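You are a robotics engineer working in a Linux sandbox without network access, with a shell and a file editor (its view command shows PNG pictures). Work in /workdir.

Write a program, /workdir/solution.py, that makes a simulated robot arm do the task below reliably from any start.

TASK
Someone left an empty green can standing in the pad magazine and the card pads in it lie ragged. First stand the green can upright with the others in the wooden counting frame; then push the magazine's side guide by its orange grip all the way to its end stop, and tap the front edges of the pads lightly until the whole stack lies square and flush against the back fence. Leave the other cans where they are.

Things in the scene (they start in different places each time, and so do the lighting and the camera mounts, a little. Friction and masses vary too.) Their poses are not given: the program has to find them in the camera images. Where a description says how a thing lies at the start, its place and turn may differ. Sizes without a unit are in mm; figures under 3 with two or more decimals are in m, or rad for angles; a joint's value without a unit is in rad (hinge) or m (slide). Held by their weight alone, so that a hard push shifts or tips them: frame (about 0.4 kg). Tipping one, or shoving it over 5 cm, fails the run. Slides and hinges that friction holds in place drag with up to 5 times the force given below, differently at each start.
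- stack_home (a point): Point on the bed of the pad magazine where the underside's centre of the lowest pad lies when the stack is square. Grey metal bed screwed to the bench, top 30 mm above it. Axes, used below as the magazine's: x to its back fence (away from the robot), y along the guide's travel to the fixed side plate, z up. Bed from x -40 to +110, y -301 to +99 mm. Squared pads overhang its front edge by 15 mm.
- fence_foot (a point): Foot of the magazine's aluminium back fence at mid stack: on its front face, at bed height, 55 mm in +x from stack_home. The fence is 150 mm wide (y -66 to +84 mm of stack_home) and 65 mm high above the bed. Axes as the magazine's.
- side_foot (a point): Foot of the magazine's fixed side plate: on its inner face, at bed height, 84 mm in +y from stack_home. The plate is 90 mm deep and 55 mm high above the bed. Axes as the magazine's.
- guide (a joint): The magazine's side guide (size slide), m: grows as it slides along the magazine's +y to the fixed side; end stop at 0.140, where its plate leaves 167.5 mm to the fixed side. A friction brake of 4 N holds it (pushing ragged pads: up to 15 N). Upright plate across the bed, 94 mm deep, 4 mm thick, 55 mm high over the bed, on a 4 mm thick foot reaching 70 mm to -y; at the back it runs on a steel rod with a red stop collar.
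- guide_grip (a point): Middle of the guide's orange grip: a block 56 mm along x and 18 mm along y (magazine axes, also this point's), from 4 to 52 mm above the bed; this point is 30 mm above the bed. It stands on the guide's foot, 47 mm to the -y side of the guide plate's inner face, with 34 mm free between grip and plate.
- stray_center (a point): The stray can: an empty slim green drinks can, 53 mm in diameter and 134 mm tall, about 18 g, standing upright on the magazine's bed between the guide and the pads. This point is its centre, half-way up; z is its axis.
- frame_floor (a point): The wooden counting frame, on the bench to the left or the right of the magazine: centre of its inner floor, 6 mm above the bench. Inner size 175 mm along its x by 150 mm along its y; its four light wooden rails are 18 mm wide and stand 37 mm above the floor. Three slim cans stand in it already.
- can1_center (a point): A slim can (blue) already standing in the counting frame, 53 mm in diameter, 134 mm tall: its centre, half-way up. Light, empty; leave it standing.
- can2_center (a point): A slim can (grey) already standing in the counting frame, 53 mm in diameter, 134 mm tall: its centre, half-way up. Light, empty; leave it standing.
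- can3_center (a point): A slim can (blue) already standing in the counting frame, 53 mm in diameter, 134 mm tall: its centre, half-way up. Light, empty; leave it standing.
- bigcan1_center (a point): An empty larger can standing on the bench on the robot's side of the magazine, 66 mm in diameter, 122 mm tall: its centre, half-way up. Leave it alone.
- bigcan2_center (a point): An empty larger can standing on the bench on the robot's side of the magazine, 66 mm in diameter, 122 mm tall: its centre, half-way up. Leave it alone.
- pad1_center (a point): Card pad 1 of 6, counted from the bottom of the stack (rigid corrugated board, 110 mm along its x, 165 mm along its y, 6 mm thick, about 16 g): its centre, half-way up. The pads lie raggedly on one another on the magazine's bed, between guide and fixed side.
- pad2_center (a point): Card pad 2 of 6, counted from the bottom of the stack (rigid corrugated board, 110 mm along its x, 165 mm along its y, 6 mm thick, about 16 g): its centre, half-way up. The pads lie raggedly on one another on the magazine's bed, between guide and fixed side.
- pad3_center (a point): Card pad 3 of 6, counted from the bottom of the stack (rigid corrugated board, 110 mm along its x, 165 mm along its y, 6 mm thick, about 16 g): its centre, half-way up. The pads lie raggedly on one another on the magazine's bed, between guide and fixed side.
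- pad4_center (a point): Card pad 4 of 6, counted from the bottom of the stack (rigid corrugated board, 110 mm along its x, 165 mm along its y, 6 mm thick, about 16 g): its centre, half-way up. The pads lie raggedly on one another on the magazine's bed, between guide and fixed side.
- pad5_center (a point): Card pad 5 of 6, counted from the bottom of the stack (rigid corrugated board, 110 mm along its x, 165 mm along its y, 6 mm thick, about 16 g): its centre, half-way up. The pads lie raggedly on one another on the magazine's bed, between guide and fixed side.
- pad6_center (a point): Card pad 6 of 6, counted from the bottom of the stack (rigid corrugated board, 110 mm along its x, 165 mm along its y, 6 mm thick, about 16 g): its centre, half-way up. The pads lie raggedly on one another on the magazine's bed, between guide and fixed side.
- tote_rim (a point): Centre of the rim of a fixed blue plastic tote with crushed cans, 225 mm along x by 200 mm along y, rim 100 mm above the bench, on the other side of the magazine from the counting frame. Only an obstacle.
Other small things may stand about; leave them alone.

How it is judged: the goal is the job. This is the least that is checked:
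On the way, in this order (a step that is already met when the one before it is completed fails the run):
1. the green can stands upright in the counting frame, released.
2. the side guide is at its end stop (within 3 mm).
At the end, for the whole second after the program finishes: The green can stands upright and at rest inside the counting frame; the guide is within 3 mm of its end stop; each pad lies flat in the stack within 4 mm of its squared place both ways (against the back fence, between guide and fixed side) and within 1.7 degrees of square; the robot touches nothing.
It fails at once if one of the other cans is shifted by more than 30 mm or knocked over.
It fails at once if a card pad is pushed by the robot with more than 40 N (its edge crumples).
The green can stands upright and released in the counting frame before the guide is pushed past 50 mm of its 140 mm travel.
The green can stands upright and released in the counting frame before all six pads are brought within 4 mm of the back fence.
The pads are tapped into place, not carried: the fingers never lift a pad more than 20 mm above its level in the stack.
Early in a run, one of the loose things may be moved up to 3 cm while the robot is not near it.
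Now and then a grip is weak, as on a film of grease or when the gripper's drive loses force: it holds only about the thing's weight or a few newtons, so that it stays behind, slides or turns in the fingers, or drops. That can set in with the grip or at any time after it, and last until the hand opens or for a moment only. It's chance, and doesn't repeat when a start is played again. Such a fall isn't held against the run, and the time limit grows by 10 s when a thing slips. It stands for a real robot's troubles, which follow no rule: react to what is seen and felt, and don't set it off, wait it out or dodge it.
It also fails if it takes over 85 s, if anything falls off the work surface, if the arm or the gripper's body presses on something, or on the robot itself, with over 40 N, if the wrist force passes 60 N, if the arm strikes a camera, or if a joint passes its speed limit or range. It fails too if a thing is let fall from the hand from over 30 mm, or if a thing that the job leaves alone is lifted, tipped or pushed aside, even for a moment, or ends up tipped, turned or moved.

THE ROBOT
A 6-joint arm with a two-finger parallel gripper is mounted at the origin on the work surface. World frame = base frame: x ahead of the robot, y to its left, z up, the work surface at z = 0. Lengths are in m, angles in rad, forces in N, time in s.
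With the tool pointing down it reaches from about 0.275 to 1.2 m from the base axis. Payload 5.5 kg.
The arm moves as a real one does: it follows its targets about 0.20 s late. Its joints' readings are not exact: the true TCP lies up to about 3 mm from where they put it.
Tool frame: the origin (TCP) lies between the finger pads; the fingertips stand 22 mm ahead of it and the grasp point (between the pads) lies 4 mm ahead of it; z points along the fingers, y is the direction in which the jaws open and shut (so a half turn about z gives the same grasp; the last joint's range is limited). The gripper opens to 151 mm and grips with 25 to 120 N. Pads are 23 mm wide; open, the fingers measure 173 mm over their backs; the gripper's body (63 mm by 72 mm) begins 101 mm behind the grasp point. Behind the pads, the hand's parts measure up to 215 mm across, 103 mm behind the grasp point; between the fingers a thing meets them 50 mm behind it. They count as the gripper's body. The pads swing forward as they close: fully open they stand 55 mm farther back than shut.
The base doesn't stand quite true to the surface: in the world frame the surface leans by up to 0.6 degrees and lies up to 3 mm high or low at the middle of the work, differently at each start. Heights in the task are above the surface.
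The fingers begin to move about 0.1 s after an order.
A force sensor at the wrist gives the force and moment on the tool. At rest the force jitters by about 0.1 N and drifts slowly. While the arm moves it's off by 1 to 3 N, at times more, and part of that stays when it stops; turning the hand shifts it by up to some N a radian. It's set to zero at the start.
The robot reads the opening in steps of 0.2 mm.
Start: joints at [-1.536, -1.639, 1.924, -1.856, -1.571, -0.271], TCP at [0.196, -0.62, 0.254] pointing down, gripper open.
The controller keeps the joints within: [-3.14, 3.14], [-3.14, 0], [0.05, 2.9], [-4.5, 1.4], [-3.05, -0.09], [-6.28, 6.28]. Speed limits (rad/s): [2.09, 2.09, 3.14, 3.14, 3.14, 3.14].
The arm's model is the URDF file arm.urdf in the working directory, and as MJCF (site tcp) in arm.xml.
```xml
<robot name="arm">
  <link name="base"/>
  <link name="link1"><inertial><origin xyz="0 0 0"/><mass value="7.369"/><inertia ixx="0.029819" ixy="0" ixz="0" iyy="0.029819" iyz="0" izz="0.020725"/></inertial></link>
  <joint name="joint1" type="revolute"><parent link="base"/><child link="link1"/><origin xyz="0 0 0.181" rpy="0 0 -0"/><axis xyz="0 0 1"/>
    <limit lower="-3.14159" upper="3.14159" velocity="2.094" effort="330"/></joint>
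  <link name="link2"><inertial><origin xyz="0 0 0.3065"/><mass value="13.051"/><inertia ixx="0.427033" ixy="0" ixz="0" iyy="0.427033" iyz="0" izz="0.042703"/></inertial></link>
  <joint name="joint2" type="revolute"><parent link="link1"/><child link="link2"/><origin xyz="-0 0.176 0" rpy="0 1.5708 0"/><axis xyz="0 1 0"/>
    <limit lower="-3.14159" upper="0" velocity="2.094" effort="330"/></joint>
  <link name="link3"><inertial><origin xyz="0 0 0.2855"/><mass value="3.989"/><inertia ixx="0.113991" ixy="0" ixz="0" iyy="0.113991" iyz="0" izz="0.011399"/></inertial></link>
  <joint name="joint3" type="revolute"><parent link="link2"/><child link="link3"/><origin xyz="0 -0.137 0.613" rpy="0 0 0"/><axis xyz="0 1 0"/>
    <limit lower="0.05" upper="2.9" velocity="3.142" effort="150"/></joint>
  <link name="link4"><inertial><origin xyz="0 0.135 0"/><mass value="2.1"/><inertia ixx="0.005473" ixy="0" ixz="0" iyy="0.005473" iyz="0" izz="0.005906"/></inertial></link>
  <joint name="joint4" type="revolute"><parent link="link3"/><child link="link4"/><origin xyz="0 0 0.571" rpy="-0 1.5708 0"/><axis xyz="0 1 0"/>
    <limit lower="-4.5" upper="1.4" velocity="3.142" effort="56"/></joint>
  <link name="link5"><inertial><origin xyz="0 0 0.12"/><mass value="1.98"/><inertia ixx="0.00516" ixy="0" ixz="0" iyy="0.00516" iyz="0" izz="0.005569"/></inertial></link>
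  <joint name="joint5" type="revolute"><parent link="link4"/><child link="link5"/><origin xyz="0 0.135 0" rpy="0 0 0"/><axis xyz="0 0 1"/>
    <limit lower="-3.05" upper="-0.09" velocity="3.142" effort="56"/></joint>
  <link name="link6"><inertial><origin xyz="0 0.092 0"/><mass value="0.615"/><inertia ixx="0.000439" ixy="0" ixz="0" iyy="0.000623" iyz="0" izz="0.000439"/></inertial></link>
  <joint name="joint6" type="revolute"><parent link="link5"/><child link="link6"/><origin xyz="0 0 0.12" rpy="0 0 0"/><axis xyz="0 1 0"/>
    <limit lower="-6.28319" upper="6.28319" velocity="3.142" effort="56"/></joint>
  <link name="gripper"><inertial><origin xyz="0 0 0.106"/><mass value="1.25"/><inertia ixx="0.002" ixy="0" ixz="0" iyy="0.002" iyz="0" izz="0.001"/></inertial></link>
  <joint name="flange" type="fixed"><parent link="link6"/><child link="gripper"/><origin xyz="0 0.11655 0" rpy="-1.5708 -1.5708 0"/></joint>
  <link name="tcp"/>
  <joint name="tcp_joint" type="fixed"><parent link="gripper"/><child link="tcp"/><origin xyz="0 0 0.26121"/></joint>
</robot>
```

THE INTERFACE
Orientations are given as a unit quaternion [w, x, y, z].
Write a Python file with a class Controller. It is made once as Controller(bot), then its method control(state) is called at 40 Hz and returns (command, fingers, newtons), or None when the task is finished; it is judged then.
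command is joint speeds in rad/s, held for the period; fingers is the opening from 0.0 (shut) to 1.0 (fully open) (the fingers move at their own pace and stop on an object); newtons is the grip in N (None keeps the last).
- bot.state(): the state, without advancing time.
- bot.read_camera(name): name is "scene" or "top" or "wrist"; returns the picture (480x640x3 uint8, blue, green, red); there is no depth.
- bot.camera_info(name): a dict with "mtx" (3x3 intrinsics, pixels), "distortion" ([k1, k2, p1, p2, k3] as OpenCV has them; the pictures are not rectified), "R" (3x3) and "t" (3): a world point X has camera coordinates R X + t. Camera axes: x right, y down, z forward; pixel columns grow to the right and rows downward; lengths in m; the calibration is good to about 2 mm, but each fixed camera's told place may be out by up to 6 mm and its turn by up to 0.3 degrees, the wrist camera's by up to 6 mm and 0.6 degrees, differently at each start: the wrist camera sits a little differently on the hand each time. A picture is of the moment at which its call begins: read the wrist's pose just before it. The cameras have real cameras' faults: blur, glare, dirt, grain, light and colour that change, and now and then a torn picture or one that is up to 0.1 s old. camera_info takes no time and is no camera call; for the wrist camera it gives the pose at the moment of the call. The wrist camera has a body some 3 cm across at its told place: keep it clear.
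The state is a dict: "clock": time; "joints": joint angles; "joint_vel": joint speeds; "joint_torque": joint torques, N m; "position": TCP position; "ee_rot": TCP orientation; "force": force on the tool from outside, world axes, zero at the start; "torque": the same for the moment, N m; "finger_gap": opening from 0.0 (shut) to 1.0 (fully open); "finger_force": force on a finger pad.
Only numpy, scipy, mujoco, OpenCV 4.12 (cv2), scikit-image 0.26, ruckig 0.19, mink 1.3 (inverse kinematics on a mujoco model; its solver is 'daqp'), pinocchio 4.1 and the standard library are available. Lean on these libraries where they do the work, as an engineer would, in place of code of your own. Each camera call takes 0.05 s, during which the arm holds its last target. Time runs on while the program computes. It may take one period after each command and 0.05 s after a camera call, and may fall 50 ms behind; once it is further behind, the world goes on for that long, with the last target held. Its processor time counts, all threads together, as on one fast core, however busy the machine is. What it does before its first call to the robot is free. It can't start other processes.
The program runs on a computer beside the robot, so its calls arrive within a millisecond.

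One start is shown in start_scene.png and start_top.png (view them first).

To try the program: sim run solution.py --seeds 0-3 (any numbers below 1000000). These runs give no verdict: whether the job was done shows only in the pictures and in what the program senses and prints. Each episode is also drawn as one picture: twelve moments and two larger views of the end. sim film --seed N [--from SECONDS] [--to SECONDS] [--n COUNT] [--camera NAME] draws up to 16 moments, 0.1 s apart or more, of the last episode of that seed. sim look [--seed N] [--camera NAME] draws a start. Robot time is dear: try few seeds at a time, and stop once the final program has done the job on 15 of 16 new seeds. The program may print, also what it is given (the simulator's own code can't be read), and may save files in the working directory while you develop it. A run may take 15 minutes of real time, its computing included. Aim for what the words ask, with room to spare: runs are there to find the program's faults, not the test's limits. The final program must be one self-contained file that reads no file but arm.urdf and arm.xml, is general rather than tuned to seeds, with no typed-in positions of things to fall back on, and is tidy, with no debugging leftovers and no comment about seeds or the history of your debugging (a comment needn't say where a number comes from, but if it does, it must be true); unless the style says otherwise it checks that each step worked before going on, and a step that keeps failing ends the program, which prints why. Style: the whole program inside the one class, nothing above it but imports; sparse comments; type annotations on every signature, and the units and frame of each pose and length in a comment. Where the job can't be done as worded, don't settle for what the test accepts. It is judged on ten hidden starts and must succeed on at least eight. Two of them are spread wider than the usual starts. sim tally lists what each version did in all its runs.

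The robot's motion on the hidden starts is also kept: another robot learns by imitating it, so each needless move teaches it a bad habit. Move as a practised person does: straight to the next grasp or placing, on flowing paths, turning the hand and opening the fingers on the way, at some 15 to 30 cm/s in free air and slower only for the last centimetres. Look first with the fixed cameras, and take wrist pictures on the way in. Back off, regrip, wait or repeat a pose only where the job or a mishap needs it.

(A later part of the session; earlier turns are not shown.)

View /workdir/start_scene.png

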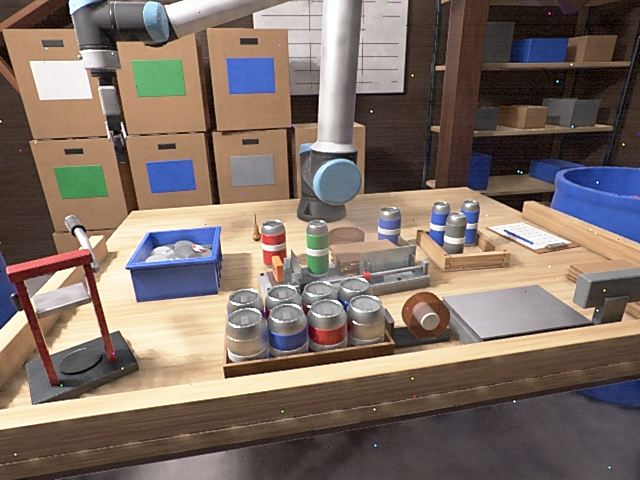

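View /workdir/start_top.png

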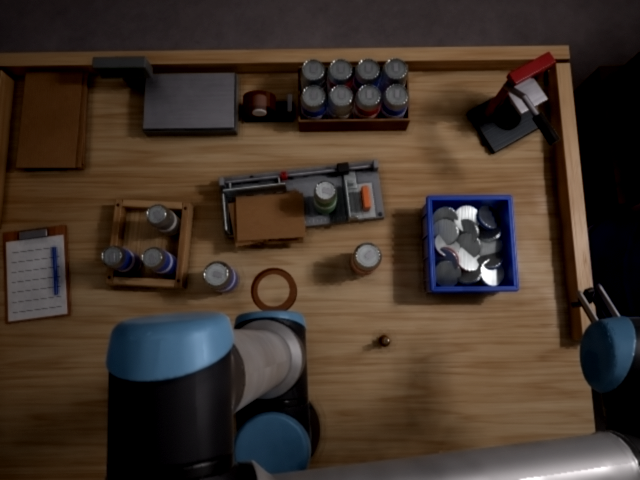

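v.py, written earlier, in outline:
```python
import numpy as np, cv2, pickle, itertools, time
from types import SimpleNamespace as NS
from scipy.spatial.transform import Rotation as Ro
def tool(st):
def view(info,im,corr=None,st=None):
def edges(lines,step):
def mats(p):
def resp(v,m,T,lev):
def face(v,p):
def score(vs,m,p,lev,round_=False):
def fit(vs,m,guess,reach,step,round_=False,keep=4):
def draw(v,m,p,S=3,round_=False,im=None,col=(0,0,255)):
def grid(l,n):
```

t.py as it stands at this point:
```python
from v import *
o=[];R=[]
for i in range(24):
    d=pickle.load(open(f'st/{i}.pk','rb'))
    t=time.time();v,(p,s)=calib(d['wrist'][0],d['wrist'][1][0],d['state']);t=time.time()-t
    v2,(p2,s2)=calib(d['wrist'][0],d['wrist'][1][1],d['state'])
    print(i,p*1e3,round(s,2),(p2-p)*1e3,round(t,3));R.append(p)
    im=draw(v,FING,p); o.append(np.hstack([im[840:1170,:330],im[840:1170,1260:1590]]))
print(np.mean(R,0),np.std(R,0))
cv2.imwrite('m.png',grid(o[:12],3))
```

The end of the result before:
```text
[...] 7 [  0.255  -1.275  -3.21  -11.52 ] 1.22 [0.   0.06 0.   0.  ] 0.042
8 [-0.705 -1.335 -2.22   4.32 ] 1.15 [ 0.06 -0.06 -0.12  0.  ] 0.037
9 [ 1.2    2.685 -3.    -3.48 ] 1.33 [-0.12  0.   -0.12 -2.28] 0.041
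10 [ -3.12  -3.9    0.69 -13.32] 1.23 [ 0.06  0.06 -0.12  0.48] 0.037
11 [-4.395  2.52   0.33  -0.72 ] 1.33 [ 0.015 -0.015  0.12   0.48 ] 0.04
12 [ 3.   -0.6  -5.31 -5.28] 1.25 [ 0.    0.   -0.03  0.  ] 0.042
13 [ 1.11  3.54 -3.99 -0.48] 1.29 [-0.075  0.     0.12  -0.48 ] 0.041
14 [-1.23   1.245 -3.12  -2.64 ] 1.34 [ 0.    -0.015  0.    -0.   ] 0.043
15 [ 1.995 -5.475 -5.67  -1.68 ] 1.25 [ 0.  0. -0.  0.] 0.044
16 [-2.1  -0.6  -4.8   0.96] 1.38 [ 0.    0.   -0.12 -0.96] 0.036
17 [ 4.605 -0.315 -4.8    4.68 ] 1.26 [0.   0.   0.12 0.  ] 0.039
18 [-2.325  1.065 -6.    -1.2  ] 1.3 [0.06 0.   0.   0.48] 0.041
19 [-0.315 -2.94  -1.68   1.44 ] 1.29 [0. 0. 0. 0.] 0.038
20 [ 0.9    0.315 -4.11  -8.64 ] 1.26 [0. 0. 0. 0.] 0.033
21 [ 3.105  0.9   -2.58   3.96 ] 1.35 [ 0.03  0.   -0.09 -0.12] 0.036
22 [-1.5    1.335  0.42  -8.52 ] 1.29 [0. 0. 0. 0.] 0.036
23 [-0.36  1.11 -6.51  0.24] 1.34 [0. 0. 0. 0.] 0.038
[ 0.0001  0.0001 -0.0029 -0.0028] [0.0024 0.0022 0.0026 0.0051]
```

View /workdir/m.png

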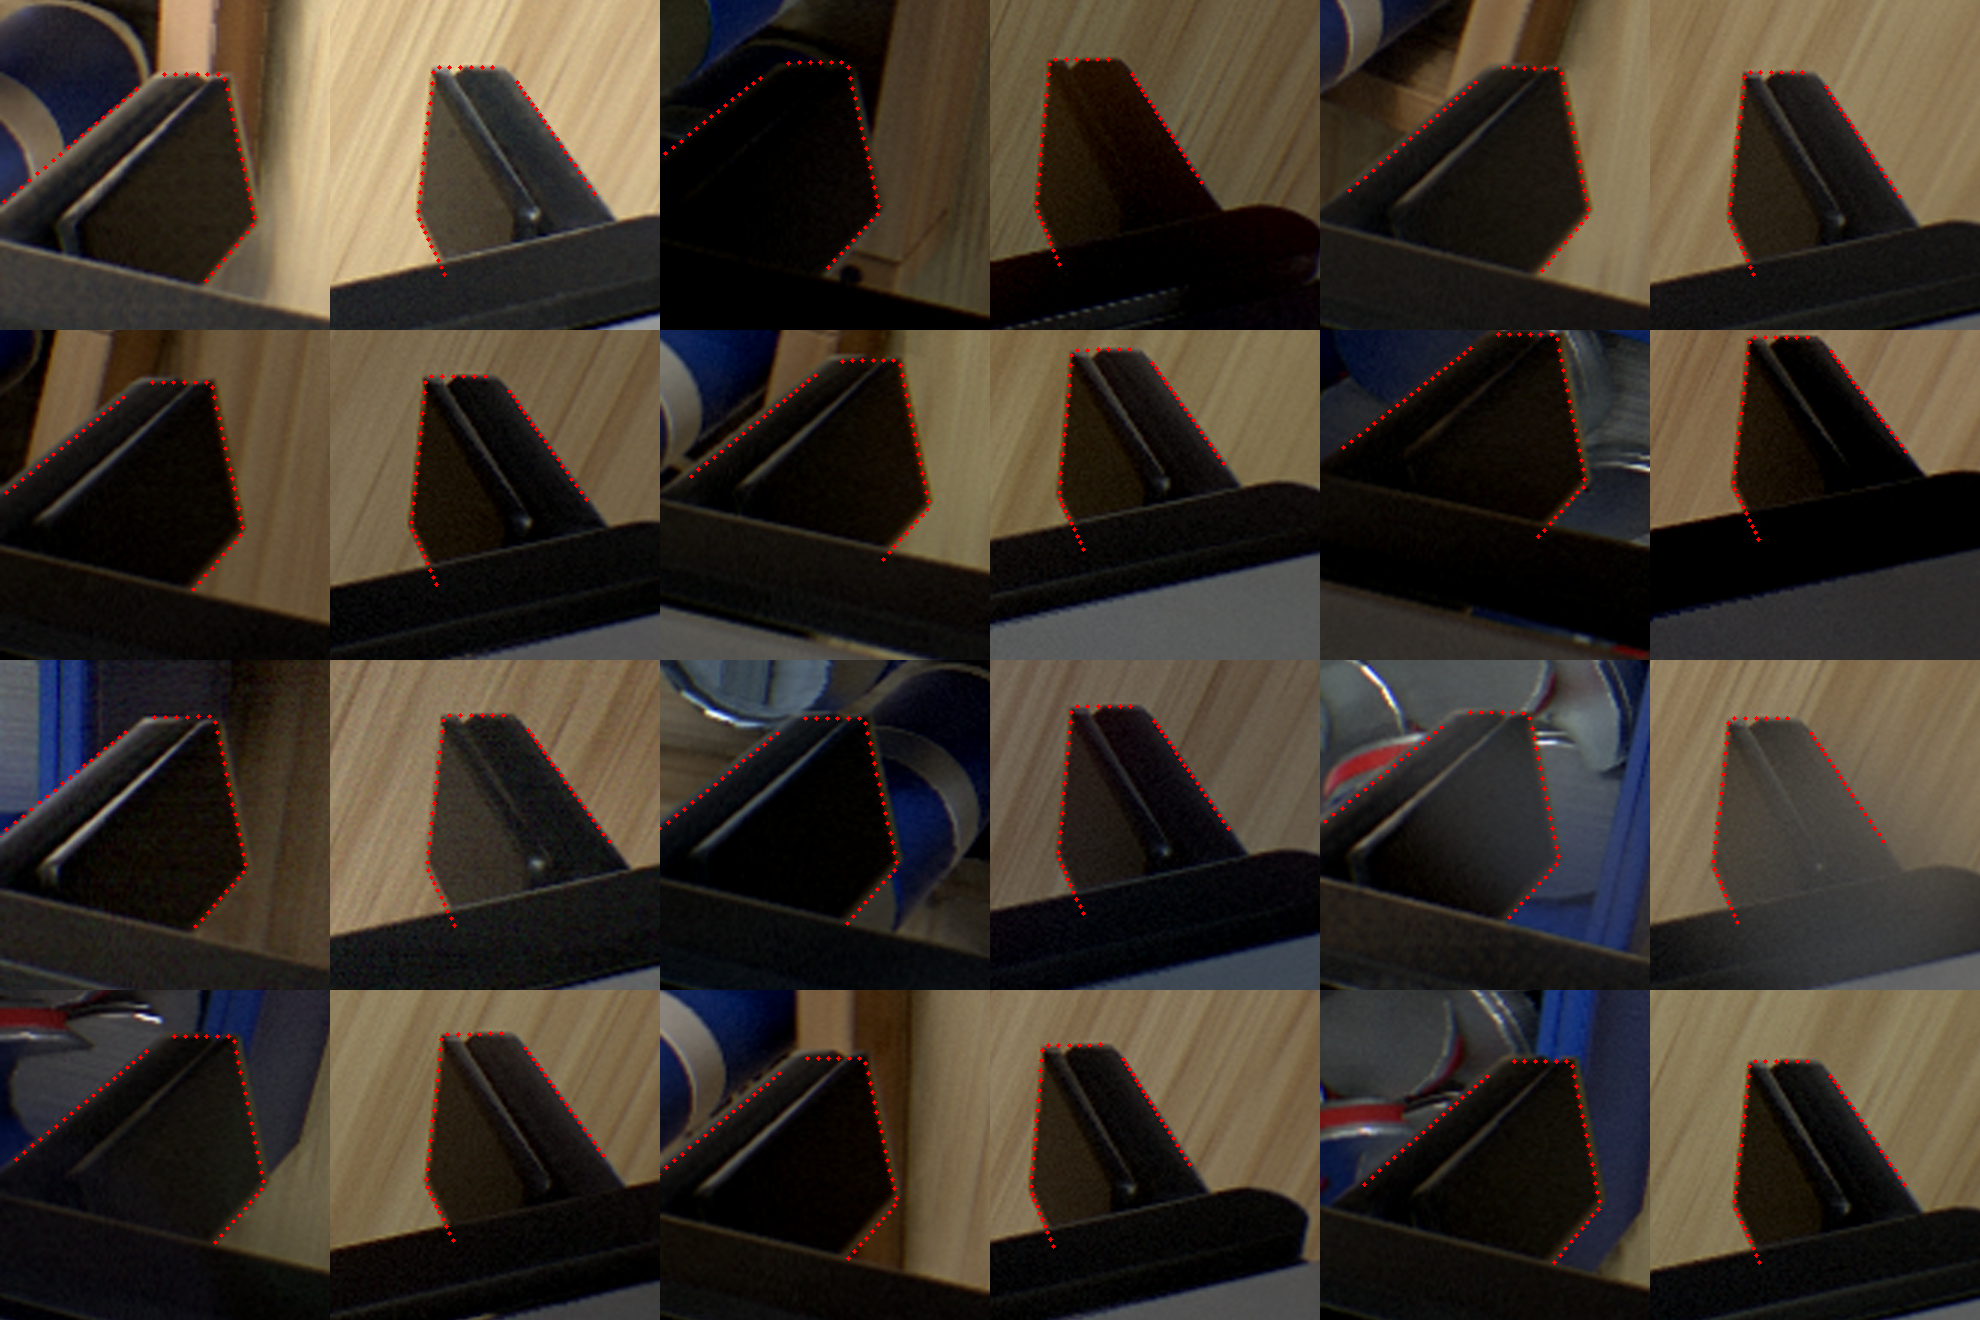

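```bash
cd /workdir; sed -i 's/^FING=.*/FING=edges([l for s in(1,-1) for l in([(11.5,s*84,-35.5),(11.5,s*75.5,-35.5),(-11.5,s*75.5,-35.5),(-11.5,s*75.5,-47)],[(10.7,s*85.3,-37),(10.7,s*85.3,-63)])],1.5)/' v.py
cat > t.py <<'E'
from v import *
import glob
log,pics=pickle.load(open(sorted(glob.glob('d/p1*'))[-1],'rb'))
w=[p for p in pics if p[0]=='wrist']
_,(c,s)=calib(*w[0][1:]);print(c)
V=[view(p[1],p[2],c,p[3]) for p in w[2:5]]
MAG=edges([[(-40,-100,0),(-40,-301,0),(110,-301,0),(110,99,0),(60,99,0)],[(55,-66,65),(55,84,65)],[(55,84,55),(-35,84,55)]],5)
for vs in ([V[1]],[V[2]],V):
    p,s=fit(vs,MAG,[.62,0,.03,-.25],[.05,.05,.004,.1],[.004,.004,.004,.02]);print(p,s)
def ortho(v,p,z,x=(-110,130),y=(-320,120),S=4):
    Y,X=np.meshgrid(np.arange(y[1]*S,y[0]*S,-1)/S,np.arange(x[1]*S,x[0]*S,-1)/S)
    a=np.stack([X/1e3,Y/1e3,0*X+z/1e3,0*X+1],-1)@(v.P@mats(p[None])[0]).T
    o=cv2.remap(v.im,(a[...,:2]/a[...,2:]).astype('f4'),None,cv2.INTER_CUBIC)
    for xx in range(x[0]//20*20,x[1],20):
        cv2.putText(o,str(xx),(0,(x[1]-xx)*S),0,.5,(255,0,0))
        for yy in range(y[0]//20*20,y[1],20): cv2.circle(o,((y[1]-yy)*S,(x[1]-xx)*S),2,(255,0,0),-1)
    for yy in range(y[0]//20*20,y[1],20): cv2.putText(o,str(yy),((y[1]-yy)*S,12),0,.5,(255,0,0))
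    return o
cv2.imwrite('m.png',np.vstack([ortho(V[1],p,0),ortho(V[1],p,54)]))
# triangulate
def tri(obs):
    A=[]
    for v,(u,w_) in obs:
        P=v.P@mats(p[None])[0]; A+=[u*P[2]-P[0],w_*P[2]-P[1]]
    X=np.linalg.svd(np.array(A))[2][-1];return X[:3]/X[3]*1e3
cv2.imwrite('m2.png',np.vstack([draw(v,MAG,p)[50:900] for v in V[1:]]))
pickle.dump((V,p),open('V.pk','wb'))
E
python t.py
```

View /workdir/m.png

View /workdir/m2.png

```text
[-0.0014  0.0015 -0.0019 -0.0085]
[ 0.5957  0.014   0.0317 -0.245 ] 1.1523465
[ 0.5954  0.0134  0.028  -0.248 ] 1.0715201
[ 0.5957  0.0145  0.0304 -0.2462] 0.82196444
```

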